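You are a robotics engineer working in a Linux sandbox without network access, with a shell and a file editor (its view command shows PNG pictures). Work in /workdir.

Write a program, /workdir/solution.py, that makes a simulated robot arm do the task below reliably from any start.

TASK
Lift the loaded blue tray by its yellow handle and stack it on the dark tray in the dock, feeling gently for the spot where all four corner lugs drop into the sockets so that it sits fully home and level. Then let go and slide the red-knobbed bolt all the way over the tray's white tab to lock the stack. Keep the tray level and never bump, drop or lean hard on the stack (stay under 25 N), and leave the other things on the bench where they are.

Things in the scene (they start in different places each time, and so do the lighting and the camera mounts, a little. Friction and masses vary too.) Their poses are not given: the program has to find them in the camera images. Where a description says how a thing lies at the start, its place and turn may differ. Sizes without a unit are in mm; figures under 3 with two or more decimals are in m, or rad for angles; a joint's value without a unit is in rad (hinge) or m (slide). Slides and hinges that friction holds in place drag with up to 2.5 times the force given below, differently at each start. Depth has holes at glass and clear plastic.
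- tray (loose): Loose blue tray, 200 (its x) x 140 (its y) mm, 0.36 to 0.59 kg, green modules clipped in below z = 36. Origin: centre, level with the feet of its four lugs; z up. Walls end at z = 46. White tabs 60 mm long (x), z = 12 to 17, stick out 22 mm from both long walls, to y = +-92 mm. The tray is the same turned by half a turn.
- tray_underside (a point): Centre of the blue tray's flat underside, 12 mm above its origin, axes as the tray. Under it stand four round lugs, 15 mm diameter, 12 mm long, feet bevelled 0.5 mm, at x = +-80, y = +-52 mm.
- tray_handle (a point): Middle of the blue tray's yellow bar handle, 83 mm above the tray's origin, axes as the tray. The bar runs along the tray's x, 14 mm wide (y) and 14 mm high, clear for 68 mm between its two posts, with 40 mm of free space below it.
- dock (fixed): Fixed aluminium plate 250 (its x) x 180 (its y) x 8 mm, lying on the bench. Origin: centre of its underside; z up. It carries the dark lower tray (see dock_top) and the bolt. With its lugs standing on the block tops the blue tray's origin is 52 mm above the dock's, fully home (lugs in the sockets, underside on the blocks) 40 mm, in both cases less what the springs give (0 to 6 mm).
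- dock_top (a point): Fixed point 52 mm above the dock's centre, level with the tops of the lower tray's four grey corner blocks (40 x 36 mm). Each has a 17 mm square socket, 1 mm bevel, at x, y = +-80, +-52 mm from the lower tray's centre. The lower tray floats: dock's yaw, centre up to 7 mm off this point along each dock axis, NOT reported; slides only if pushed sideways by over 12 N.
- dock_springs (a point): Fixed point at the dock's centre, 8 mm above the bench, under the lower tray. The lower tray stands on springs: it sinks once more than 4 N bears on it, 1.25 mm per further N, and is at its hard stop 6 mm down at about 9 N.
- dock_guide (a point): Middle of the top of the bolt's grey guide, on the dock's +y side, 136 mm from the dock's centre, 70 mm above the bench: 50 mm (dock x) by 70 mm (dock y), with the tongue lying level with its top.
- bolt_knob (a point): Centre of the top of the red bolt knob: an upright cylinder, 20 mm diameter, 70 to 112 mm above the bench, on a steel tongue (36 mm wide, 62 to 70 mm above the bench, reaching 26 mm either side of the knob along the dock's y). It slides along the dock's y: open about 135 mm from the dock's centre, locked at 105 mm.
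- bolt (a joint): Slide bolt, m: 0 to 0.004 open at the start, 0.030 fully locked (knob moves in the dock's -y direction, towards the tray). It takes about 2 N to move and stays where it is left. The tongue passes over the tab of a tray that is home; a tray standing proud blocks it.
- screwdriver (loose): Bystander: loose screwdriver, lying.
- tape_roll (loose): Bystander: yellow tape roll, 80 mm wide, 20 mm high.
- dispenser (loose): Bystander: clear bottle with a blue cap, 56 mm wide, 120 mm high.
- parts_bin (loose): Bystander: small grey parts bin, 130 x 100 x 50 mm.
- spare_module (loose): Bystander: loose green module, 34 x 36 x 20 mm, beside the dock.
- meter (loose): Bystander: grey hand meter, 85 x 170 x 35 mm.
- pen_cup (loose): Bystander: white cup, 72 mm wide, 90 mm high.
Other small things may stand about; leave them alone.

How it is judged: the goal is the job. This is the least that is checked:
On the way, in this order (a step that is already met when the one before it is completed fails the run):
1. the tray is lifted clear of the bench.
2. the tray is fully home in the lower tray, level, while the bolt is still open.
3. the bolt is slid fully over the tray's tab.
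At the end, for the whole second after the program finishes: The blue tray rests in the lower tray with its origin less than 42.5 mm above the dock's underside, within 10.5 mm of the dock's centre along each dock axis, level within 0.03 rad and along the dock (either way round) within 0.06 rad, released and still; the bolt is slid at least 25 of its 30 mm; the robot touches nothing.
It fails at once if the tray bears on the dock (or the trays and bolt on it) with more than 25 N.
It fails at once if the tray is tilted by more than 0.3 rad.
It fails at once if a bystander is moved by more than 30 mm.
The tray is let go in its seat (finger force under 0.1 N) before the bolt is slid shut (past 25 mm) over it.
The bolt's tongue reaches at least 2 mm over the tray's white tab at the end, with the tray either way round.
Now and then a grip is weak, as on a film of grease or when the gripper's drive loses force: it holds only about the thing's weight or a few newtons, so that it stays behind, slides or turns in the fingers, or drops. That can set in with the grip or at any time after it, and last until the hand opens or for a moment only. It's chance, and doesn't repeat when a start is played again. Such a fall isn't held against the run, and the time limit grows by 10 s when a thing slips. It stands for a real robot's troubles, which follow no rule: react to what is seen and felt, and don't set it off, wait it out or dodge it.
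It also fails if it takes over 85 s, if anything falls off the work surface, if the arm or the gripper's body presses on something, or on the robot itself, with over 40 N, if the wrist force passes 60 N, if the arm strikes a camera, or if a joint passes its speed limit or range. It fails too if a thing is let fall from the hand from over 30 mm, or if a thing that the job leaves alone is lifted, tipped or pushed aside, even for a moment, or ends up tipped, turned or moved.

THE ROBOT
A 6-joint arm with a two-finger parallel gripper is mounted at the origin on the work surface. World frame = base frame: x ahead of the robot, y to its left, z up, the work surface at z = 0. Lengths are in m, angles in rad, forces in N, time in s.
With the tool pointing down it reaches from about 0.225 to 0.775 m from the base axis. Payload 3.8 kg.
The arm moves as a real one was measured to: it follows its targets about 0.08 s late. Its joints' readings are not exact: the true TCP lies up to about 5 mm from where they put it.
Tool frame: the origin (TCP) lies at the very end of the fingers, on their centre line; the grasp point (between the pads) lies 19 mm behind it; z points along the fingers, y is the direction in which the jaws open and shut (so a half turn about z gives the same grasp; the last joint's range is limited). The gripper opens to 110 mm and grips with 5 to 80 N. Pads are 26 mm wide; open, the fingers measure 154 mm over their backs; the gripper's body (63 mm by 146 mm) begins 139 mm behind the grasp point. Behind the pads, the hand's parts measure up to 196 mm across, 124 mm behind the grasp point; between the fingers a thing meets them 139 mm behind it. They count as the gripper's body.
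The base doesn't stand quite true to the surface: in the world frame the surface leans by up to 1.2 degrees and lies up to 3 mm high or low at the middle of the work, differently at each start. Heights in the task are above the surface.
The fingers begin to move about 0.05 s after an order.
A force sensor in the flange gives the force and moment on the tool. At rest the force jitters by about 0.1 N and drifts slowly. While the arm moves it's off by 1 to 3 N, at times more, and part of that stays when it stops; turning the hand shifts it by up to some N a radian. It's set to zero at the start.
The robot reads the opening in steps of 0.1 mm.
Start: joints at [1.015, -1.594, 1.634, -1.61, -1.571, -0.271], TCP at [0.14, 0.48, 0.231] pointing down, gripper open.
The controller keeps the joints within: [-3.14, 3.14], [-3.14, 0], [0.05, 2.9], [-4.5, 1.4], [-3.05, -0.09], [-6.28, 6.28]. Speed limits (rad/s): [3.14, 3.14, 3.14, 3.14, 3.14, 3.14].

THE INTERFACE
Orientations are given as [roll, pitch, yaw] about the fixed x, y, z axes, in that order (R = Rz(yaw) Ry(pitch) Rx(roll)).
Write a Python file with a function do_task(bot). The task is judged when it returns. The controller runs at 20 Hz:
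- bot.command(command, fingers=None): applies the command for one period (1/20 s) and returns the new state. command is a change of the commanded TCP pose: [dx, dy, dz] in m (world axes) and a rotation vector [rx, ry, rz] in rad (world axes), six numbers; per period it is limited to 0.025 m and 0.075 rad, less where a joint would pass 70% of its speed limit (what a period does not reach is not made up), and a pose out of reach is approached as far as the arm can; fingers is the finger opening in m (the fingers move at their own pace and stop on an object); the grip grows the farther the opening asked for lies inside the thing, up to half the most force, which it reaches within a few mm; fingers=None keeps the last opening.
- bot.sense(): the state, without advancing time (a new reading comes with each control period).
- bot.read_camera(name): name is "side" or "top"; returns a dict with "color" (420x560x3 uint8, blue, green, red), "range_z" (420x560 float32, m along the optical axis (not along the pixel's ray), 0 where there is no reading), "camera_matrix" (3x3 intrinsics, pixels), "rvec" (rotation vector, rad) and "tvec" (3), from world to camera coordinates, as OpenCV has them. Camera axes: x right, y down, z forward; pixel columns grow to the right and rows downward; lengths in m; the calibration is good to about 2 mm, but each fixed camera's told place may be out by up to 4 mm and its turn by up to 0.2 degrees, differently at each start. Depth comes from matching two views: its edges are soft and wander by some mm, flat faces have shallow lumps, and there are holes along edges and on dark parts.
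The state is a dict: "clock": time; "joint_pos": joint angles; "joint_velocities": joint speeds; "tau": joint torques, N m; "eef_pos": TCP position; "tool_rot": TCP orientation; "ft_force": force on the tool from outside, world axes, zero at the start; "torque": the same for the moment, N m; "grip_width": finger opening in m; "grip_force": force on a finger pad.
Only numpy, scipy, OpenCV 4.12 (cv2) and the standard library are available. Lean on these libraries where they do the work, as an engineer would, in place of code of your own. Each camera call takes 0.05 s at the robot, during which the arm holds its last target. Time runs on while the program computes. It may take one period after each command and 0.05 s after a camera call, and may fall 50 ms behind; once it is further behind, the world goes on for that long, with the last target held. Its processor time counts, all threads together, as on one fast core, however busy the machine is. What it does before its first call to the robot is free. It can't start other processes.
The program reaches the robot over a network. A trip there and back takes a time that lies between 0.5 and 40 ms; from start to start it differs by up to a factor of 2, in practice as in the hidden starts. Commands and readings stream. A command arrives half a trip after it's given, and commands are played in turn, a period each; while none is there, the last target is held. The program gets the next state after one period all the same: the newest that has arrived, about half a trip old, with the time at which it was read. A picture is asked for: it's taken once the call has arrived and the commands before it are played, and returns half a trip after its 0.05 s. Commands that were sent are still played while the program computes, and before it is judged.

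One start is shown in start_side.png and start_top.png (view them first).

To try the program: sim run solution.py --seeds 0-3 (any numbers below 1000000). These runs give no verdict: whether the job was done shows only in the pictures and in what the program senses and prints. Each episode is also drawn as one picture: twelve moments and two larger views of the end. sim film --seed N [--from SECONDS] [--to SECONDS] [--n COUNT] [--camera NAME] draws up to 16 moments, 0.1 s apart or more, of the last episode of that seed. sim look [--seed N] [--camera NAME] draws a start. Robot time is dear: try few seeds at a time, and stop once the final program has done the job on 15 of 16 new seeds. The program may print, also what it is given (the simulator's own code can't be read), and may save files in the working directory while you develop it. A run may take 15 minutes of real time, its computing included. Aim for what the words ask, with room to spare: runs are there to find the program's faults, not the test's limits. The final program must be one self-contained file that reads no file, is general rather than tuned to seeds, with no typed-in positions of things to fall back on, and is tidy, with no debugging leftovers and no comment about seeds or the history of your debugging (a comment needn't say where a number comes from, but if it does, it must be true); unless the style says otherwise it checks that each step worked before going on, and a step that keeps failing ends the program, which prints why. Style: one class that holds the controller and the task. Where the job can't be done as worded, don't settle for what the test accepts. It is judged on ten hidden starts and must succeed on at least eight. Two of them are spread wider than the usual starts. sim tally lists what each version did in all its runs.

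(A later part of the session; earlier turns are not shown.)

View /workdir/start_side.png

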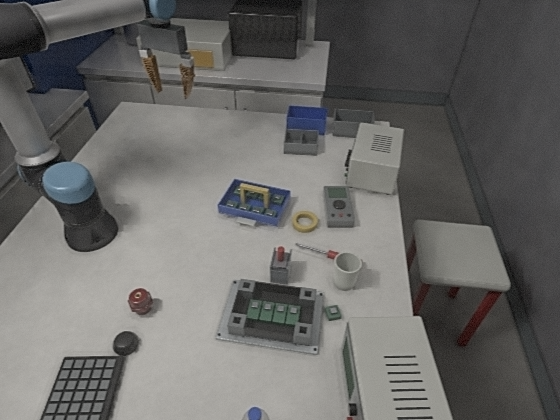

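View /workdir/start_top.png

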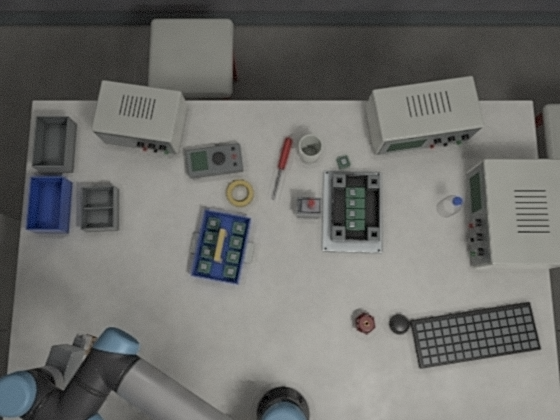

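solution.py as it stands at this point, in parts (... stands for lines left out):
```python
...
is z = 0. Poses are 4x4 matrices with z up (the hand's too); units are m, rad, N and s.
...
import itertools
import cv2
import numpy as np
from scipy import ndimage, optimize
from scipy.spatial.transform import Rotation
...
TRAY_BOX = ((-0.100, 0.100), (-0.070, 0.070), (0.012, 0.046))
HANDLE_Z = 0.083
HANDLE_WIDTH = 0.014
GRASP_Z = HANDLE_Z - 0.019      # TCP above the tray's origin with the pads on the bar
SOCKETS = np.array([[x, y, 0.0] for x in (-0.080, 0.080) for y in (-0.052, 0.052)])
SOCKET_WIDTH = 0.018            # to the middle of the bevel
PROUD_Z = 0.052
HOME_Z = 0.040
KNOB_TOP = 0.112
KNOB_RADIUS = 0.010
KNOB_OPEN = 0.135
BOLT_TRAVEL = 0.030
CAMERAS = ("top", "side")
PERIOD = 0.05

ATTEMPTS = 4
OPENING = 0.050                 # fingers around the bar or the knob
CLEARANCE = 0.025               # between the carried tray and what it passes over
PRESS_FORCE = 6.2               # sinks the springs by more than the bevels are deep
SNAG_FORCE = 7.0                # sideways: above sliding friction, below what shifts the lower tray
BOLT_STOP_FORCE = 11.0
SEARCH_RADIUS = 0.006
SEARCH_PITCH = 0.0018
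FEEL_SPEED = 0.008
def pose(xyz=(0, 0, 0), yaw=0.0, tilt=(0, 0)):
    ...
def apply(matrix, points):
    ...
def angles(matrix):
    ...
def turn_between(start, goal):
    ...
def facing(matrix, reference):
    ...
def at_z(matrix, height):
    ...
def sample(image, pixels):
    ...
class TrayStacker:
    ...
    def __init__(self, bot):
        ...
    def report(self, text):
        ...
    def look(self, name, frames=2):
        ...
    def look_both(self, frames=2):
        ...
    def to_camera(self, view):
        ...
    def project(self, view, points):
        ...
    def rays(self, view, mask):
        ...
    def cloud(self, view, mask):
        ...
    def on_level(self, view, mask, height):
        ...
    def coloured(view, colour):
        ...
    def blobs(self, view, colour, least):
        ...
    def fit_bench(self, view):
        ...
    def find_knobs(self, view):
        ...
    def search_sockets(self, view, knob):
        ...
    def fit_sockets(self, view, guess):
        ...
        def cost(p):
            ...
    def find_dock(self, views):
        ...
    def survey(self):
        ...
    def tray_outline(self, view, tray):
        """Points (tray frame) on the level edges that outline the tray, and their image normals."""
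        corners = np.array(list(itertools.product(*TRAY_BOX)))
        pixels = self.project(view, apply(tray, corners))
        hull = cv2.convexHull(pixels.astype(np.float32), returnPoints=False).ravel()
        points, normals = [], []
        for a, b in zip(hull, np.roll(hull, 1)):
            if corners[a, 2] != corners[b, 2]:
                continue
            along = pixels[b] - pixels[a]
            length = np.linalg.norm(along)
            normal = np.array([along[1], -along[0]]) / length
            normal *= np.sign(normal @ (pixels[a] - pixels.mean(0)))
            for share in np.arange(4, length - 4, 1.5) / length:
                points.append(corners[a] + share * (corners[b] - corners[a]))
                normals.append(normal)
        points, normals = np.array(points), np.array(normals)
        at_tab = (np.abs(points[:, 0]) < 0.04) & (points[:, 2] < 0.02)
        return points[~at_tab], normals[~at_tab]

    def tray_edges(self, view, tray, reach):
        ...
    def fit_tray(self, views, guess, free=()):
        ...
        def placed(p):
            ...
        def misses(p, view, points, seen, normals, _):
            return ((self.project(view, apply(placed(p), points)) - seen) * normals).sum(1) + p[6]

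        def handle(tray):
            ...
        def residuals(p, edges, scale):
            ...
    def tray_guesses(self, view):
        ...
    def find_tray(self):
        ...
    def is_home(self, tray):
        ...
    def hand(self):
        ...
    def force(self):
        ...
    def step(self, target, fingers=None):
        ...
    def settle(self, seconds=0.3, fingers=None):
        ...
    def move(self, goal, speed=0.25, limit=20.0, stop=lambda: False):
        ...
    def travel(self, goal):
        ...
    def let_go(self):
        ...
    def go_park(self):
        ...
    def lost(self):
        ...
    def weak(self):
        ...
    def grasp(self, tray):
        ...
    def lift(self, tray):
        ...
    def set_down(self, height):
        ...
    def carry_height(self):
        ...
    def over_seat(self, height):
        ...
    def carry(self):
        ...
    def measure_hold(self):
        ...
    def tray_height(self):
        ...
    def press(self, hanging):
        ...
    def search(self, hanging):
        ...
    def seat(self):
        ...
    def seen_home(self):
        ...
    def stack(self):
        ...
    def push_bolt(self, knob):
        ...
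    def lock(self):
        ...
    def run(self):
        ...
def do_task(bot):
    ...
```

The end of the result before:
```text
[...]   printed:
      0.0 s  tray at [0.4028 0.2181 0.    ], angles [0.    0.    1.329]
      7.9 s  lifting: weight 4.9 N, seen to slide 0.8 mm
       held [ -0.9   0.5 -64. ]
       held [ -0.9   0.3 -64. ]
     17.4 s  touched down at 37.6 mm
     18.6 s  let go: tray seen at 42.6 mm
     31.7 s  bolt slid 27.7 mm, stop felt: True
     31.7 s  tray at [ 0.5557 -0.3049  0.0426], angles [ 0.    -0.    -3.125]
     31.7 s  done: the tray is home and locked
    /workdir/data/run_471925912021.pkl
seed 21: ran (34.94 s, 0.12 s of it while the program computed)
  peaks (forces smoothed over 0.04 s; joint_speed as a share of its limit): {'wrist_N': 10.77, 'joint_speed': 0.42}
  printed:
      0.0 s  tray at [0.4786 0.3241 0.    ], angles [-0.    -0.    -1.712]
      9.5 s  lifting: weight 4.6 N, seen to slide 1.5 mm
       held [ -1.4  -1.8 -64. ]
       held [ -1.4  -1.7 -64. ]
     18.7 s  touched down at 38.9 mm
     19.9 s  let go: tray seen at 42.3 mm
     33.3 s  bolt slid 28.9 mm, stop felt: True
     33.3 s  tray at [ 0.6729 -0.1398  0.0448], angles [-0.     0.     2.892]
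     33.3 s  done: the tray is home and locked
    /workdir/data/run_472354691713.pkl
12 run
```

```bash
cd /workdir; python3 plot.py data/run_465286494706.pkl:4:9 data/run_471698573849.pkl:11:23; cp pics/plot.png pics/plot1.png; python3 plot.py data/run_458575077789.pkl:5:19
cat > v7.py <<'E'
import pickle,glob,sys
from solution import *
np.set_printoptions(precision=1,suppress=True,linewidth=200)
def load(f):
    d=pickle.load(open(f,'rb'));T=TrayStacker.__new__(TrayStacker);vars(T).update(d['att']);return d,T
def views(d,T,i):
    c=[x for x in d['cams'] if x[0]==i]
    class B:
        it=iter(c)
        def read_camera(s,n): return next(s.it)[2]
    T.bot=B();T.state=d['log'][i-1][2];return T.look_both()
if __name__=='__main__':
  for f in sorted(glob.glob('data/run_4*')):
    d,T=load(f);o=[f[-10:-4]]
    for i,n,_ in d['marks']:
        if n=='measure_hold':
            V=views(d,T,i+5);e=T.hand()@pose((0,0,-GRASP_Z))
            t,s=T.fit_tray(V,e,('z','pitch'));c=np.linalg.inv(e)@t;t,s2=T.fit_tray(V[1:],e);c2=np.linalg.inv(e)@t
            o+=[np.r_[c[:3,3],angles(c)[1:]]*1e3,round(s,2),np.r_[c2[:2,3],angles(c2)[2]]*1e3,'|']
    i=[m[0] for m in d['marks'] if m[1]=='let_go'][-1];T.state=d['log'][i-1][2]
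    c=np.linalg.inv(T.hand())@facing(T.dock,T.park);print(*o,'seated',c[:2,3]*1e3,round((T.hand()[2,3]-GRASP_Z)*1e3,1))
E
python3 v7.py
```

View /workdir/pics/plot1.png

View /workdir/pics/plot.png

```text
311207 [-1.8 -0.9  0.9  1.8 -0.8] 0.83 [-0.9 -1.2  4.5] | [-2.  -0.3  1.8  0.2  5.3] 0.81 [-0.9 -1.3  7.6] | seated [-1.1 -1. ] 36.6
190799 [  0.5  -2.2   1.3  28.3 -17. ] 0.55 [ 2.8 -3.2 -3. ] | [  0.6  -2.1   1.4  38.1 -21.8] 0.6 [ 3.3 -2.9 -8.2] | seated [ 1.2 -1.2] 39.1
964939 [-1.4 -4.7 -0.6 12.8 -6.4] 0.9 [-0.9 -4.  -0.7] | [-1.4 -4.9 -1.4  6.5 -6.4] 0.91 [-1.1 -3.9 -2.6] | seated [-1.1 -3.8] 38.5
965060 [ 0.1  0.5  1.9  5.3 -2.3] 0.69 [-1.9  1.1  5.7] | [ 0.1  0.4  1.8 -9.5 -8.6] 0.7 [-1.6  1.3  3.1] | seated [-1.6 -0.7] 36.7
097640 [  7.9   1.2   2.1  10.1 -12. ] 0.77 [ 9.4  0.1 -6.5] | [ 8.1  0.8  1.5 -3.7 -4.5] 0.77 [ 9.  -0.1 -6.9] | seated [6.8 1.3] 36.1
077789 [  4.9  -1.8   1.1  52.4 -37.3] 0.87 [ 5.9 -2.8 -2.6] | [  4.5  -2.8  -0.2  20.5 -17.6] 0.89 [ 5.2 -2.7 -5. ] | seated [-0.8 -2. ] 37.0
320126 [ -0.6  -3.7   1.5  47.1 -15.6] 0.68 [ 2.1 -4.7  9.3] | [-0.4 -4.4  1.  41.1 -9.5] 0.69 [ 1.4 -5.   9.8] | seated [ 1.3 -4.9] 38.7
114930 [  3.4  -3.8  -3.4 -20.2   6.6] 0.9 [ 2.8 -1.  -4.9] | [  3.5  -3.9  -3.4 -15.1   4.8] 0.89 [ 2.9 -1.2 -4.7] | seated [ 2.9 -1.1] 38.6
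494706 [-0.5  0.5  1.1 -3.9 13.6] 0.93 [-0.2 -0.2 10. ] | [-0.1  0.5  1.  -6.2 11.3] 0.93 [ 0.2 -0.2  8.1] | seated [ 0.1 -0.1] 37.0
876029 [ -0.    0.7   2.4  17.  -14.2] 0.82 [ 1.8 -1.  -1.8] | [  0.3   0.2   1.9  11.8 -15. ] 0.84 [ 1.8 -1.  -1.5] | seated [ 1.8 -1. ] 37.7
680636 [ -1.3   2.6  -0.2 -10.9   2.7] 0.92 [-1.2  3.  -4.7] | [ -1.4   2.7  -0.7 -11.1   2.8] 0.93 [-1.2  3.5 -4.5] | seated [-1.5  3.6] 37.1
873269 [ 1.9 -2.7 -0.8 12.7 -6.4] 0.81 [ 2.3 -1.9 -1.1] | [ 1.8 -2.6 -0.1 13.7 -7.1] 0.83 [ 2.4 -2.4 -2.6] | seated [ 2.3 -2.3] 38.6
291222 [  0.2  -3.6   0.4 -16.9  -7.2] 0.79 [  0.3  -3.5 -13.4] | [-0.  -3.2  0.4 -1.8 -7.9] 0.84 [ 0.4 -3.1 -7.1] | seated [ 0.4 -3.1] 37.7
573849 [-0.3 -2.8  1.8 13.4 -6.1] 0.64 [ 4.  -3.5  2.9] | [ -0.3  -2.5   2.1  30.5 -15. ] 0.6 [ 4.7 -3.3  4. ] | seated [ 0.6 -1.3] 37.3
912021 [ -0.2   1.4   1.4 -25.3   7.4] 0.86 [-0.9  0.5 -2.9] | [ -0.5   1.3   1.8 -15.7   4.5] 0.86 [-0.9  0.3 -1.1] | seated [-1.   0.3] 37.6
691713 [ -1.3  -2.7  -1.  -21.7  11.1] 0.9 [-1.4 -1.8 -1.2] | [ -1.3  -2.8  -1.2 -15.1   6.6] 0.89 [-1.4 -1.7  0.5] | seated [-1.5 -1.7] 38.9
```

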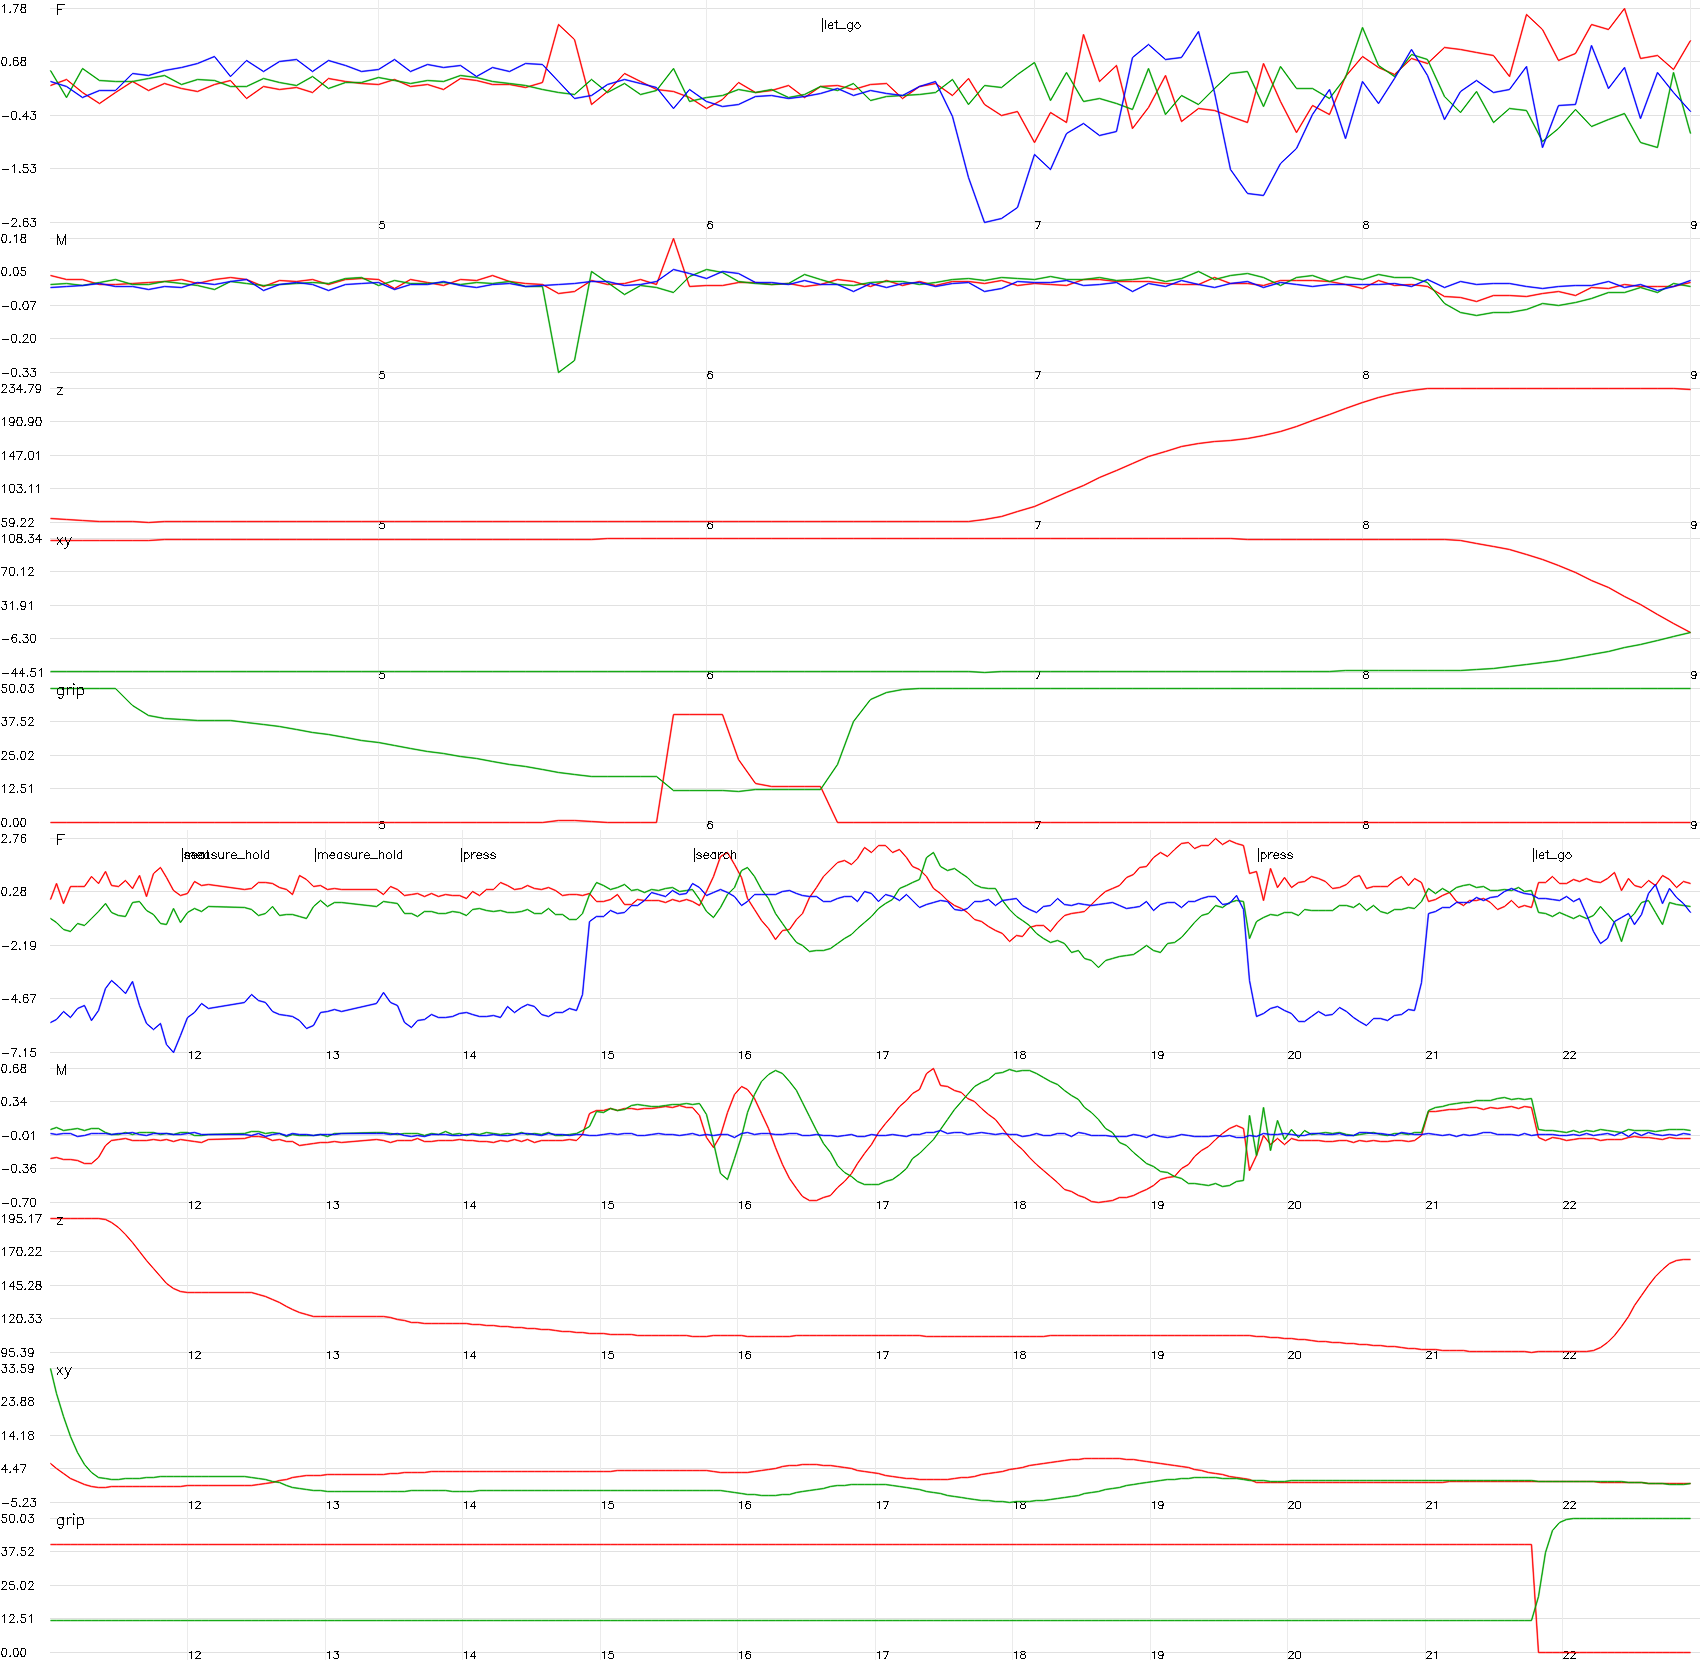

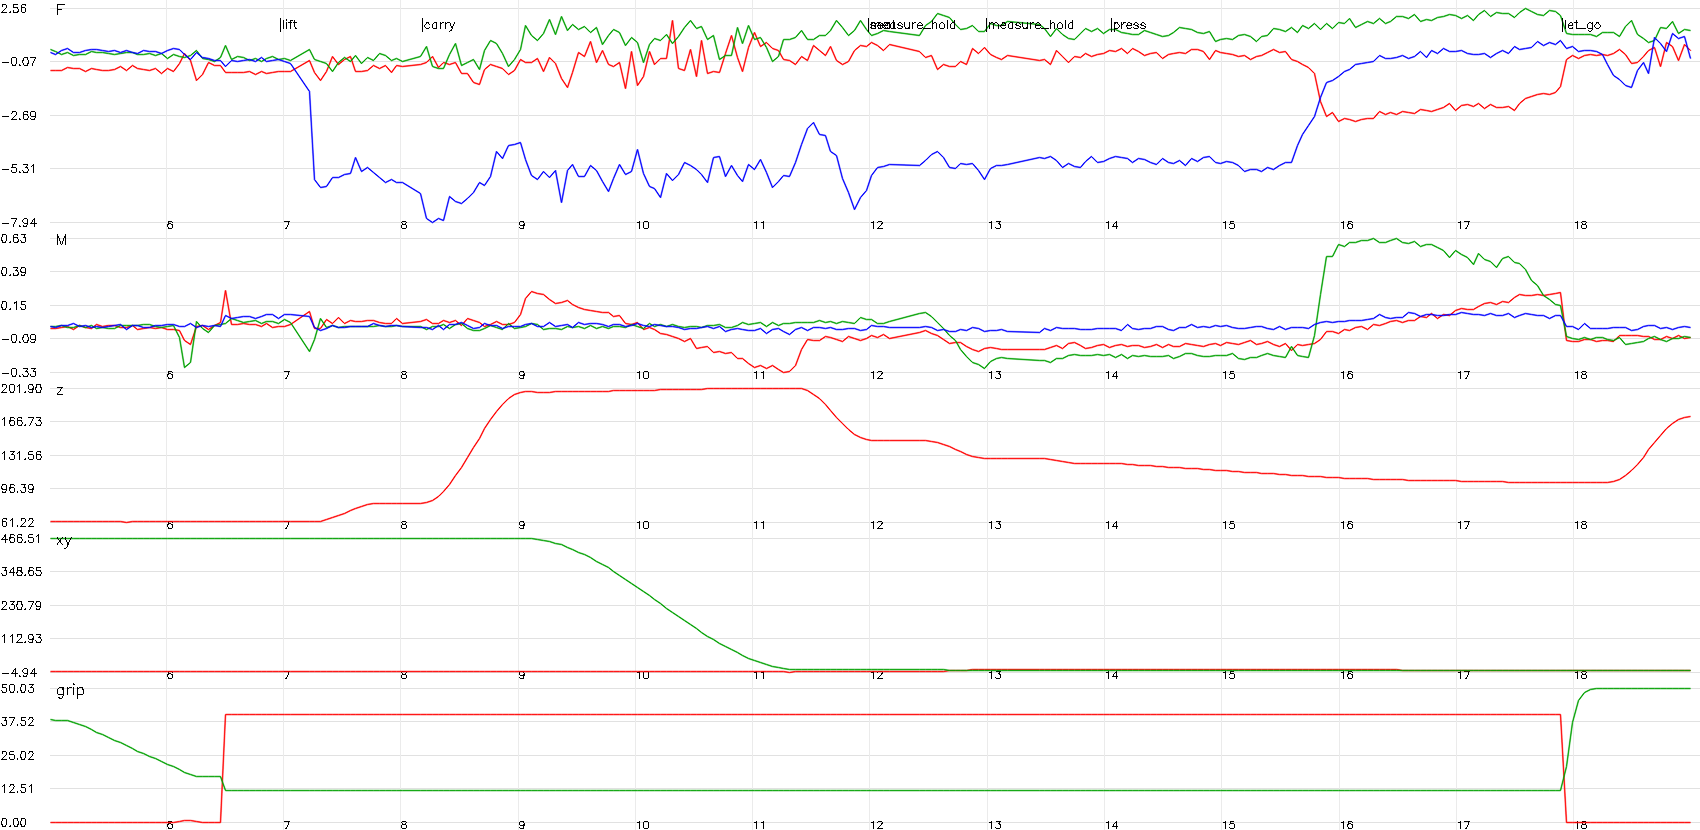

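```bash
cd /workdir; cat > v8.py <<'E'
from v7 import *
rows=[]
for f in ['471698573849','458575077789','458592320126']:
    d,T=load(f'data/run_{f}.pkl');i=[m[0] for m in d['marks'] if m[1]=='measure_hold'][1]+5
    V=views(d,T,i);e=T.hand()@pose((0,0,-GRASP_Z));t,s=T.fit_tray(V[1:],e);r=[]
    for v in V:
        col=np.mean([x[2]['color'] for x in d['cams'] if x[0]==i and x[1]==v['name']],0);S=7
        u,w=T.project(v,apply(t,(0,0,.03))).astype(int)
        im=cv2.resize(np.clip(col*1.3,0,255).astype('u1')[w-42:w+42,u-56:u+56],None,fx=S,fy=S,interpolation=cv2.INTER_CUBIC)
        X=lambda p:tuple(((p-[u-56,w-42]+.5)*S).round().astype(int))
        for p in T.tray_edges(v,t,2)[1]: cv2.circle(im,X(p),2,(0,0,255),-1)
        for p in T.tray_outline(v,t)[0]: cv2.circle(im,X(T.project(v,apply(t,p))),1,(0,255,0),-1)
        r.append(im)
    rows.append(np.hstack(r))
cv2.imwrite('pics/z.png',np.vstack(rows))
E
python3 v8.py
```

View /workdir/pics/z.png

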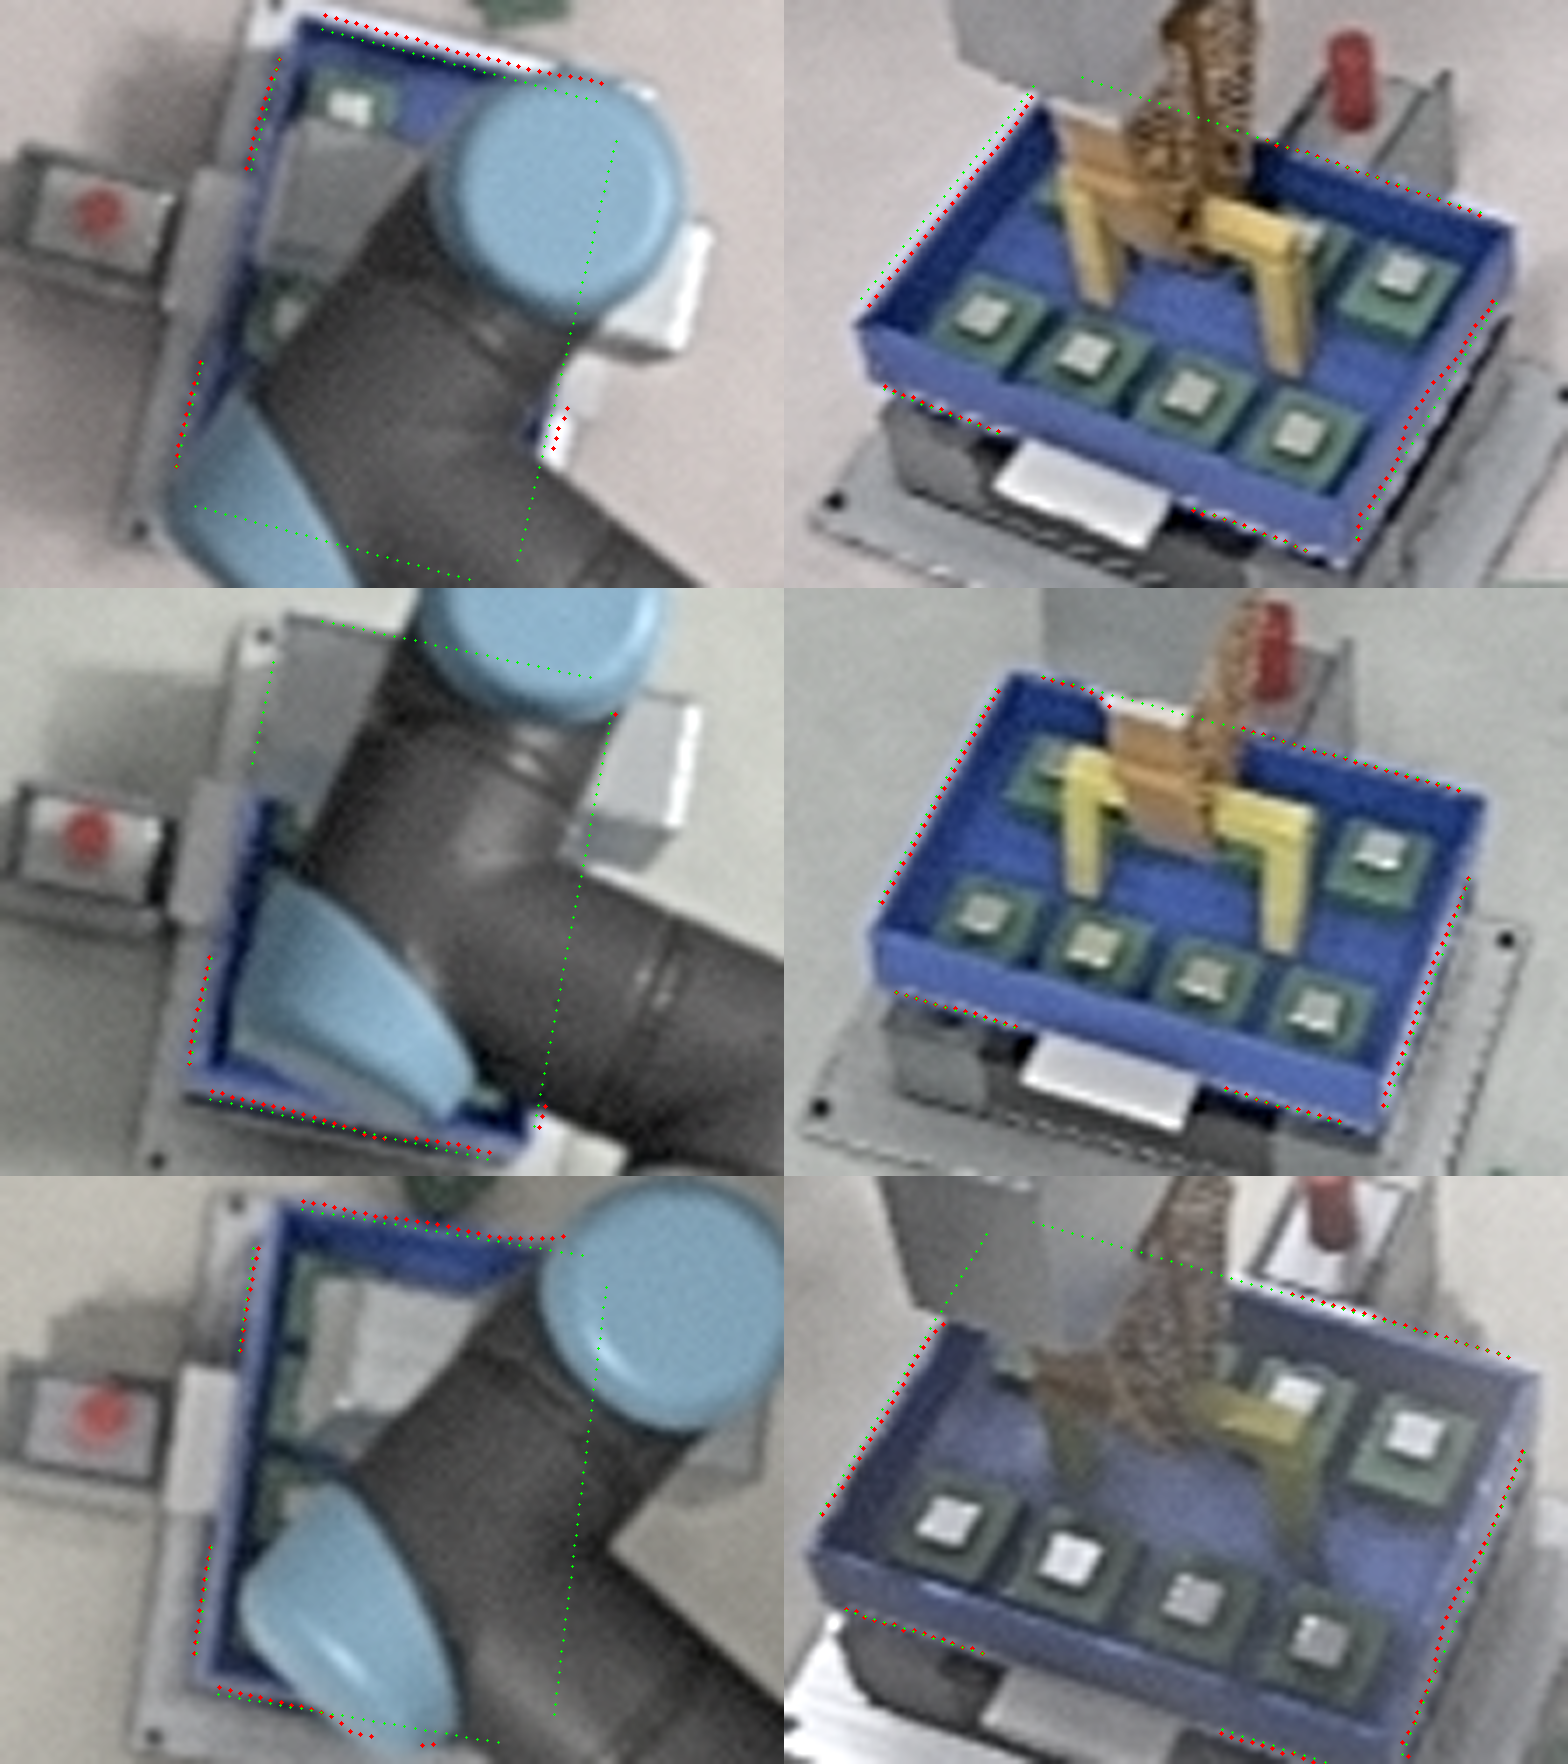

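```bash
cd /workdir; python3 - <<'E'
s=open('solution.py').read()
s=s.replace('''            normal *= np.sign(normal @ (pixels[a] - pixels.mean(0)))
''','''            normal *= np.sign(normal @ (pixels[a] - pixels.mean(0)))
            # Corner a | 1 is the rim above a. A wall seen edge-on is too pale to trust its foot.
            if GRAZE[0] < normal @ (pixels[a] - pixels[a | 1]) < GRAZE[1]:
                continue
''').replace("ATTEMPTS = 4","ATTEMPTS = 4\nGRAZE=[0,0]\nSWELL={'top':0,'side':0}").replace(".sum(1) + p[6]",".sum(1) + p[6] + SWELL[view['name']]")
open('sol_x.py','w').write(s)
E
cat > v9.py <<'E'
import v7,sol_x,glob
from sol_x import *
v7.TrayStacker=TrayStacker
from v7 import load,views
C=[]
for f in sorted(glob.glob('data/run_4*')):
    if '077789' in f: continue
    d,T=load(f);i=[m[0] for m in d['marks'] if m[1]=='let_go'][-1];T.state=d['log'][i-1][2]
    tr=(np.linalg.inv(T.hand())@facing(T.dock,T.park))[:2,3]
    i=[m[0] for m in d['marks'] if m[1]=='measure_hold'][-1]+5;V=views(d,T,i);C.append((T,V,T.hand()@pose((0,0,-GRASP_Z)),tr))
for g in([0,0],[1e-9,5],[1e-9,7]):
  for sw in (0,.4):
    GRAZE[:]=g;SWELL['top']=sw
    for nm,sl,fr in(('side',slice(1,2),()),('both',slice(0,2),()),('bothzp',slice(0,2),('z','pitch'))):
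        E=[]
        for T,V,e,tr in C:
            c=np.linalg.inv(e)@T.fit_tray(V[sl],e,fr)[0];E.append(np.r_[c[:2,3]-tr,c[2,3],angles(c)[1:]]*1e3)
        E=np.array(E);print(g,sw,nm,'mean',E.mean(0),'sd',E.std(0),'max',abs(E).max(0))
E
python3 v9.py
```

```text
[0, 0] 0 side mean [ 0.6 -0.3 -0.   0.  -0.4] sd [1.2 0.9 0.  0.  5.6] max [4.1 2.1 0.  0.  9.8]
[0, 0] 0 both mean [-0.1 -0.4 -0.   0.  -2.4] sd [0.6 1.  0.  0.  4.8] max [ 1.8  2.4  0.   0.  10.1]
[0, 0] 0 bothzp mean [-0.2 -0.2  0.5  4.2 -4. ] sd [ 0.9  1.1  1.5 18.5  9.2] max [ 1.7  2.7  3.4 41.1 21.8]
[0, 0] 0.4 side mean [ 0.6 -0.3 -0.   0.  -0.4] sd [1.2 0.9 0.  0.  5.6] max [4.1 2.1 0.  0.  9.8]
[0, 0] 0.4 both mean [ 0.  -0.2 -0.   0.  -1.2] sd [0.6 0.8 0.  0.  3.9] max [1.9 2.1 0.  0.  7.3]
[0, 0] 0.4 bothzp mean [-0.1  0.2  1.1  5.4 -2.9] sd [ 0.8  0.8  1.2 18.7  7.1] max [ 1.7  1.8  2.7 43.4 18.5]
[1e-09, 5] 0 side mean [-0.2 -0.3 -0.   0.  -2.8] sd [1.  0.9 0.  0.  6.1] max [ 2.3  2.2  0.   0.  15. ]
[1e-09, 5] 0 both mean [-0.5 -0.3 -0.   0.  -3.1] sd [1.1 0.9 0.  0.  6.7] max [ 2.1  2.2  0.   0.  14.4]
[1e-09, 5] 0 bothzp mean [-0.3  0.9  4.2 -2.1 -3.5] sd [ 2.8  3.3  4.4 25.4 12.7] max [ 9.4 10.2 18.1 66.6 28. ]
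[1e-09, 5] 0.4 side mean [-0.2 -0.3 -0.   0.  -2.8] sd [1.  0.9 0.  0.  6.1] max [ 2.3  2.2  0.   0.  15. ]
[1e-09, 5] 0.4 both mean [-0.2 -0.3 -0.   0.  -2.1] sd [0.9 0.9 0.  0.  5.9] max [ 1.8  2.1  0.   0.  11.9]
[1e-09, 5] 0.4 bothzp mean [ 0.2 -0.   2.4 -1.2 -3.3] sd [ 2.3  2.6  4.1 24.2 12.1] max [ 8.   8.4 15.3 62.1 26.4]
[1e-09, 7] 0 side mean [-0.1 -0.4 -0.   0.  -1.6] sd [1.  1.1 0.  0.  4.8] max [2.7 2.4 0.  0.  9.7]
[1e-09, 7] 0 both mean [-0.4 -0.2 -0.  -0.   0.7] sd [1.1 0.6 0.  0.  8. ] max [ 2.2  1.6  0.   0.  17.5]
[1e-09, 7] 0 bothzp mean [-0.1  0.6  4.1 -4.5  1.6] sd [ 3.3  3.9  4.5 18.3  9.8] max [11.8 13.  19.4 39.9 23.1]
[1e-09, 7] 0.4 side mean [-0.1 -0.4 -0.   0.  -1.6] sd [1.  1.1 0.  0.  4.8] max [2.7 2.4 0.  0.  9.7]
[1e-09, 7] 0.4 both mean [-0.1 -0.3 -0.  -0.   1.4] sd [0.9 0.5 0.  0.  7.2] max [ 1.7  1.6  0.   0.  16.4]
[1e-09, 7] 0.4 bothzp mean [ 0.3 -0.3  2.3 -5.3  2.4] sd [ 2.6  3.   4.  18.4 10.3] max [ 9.7 10.2 15.8 39.8 22.3]
```

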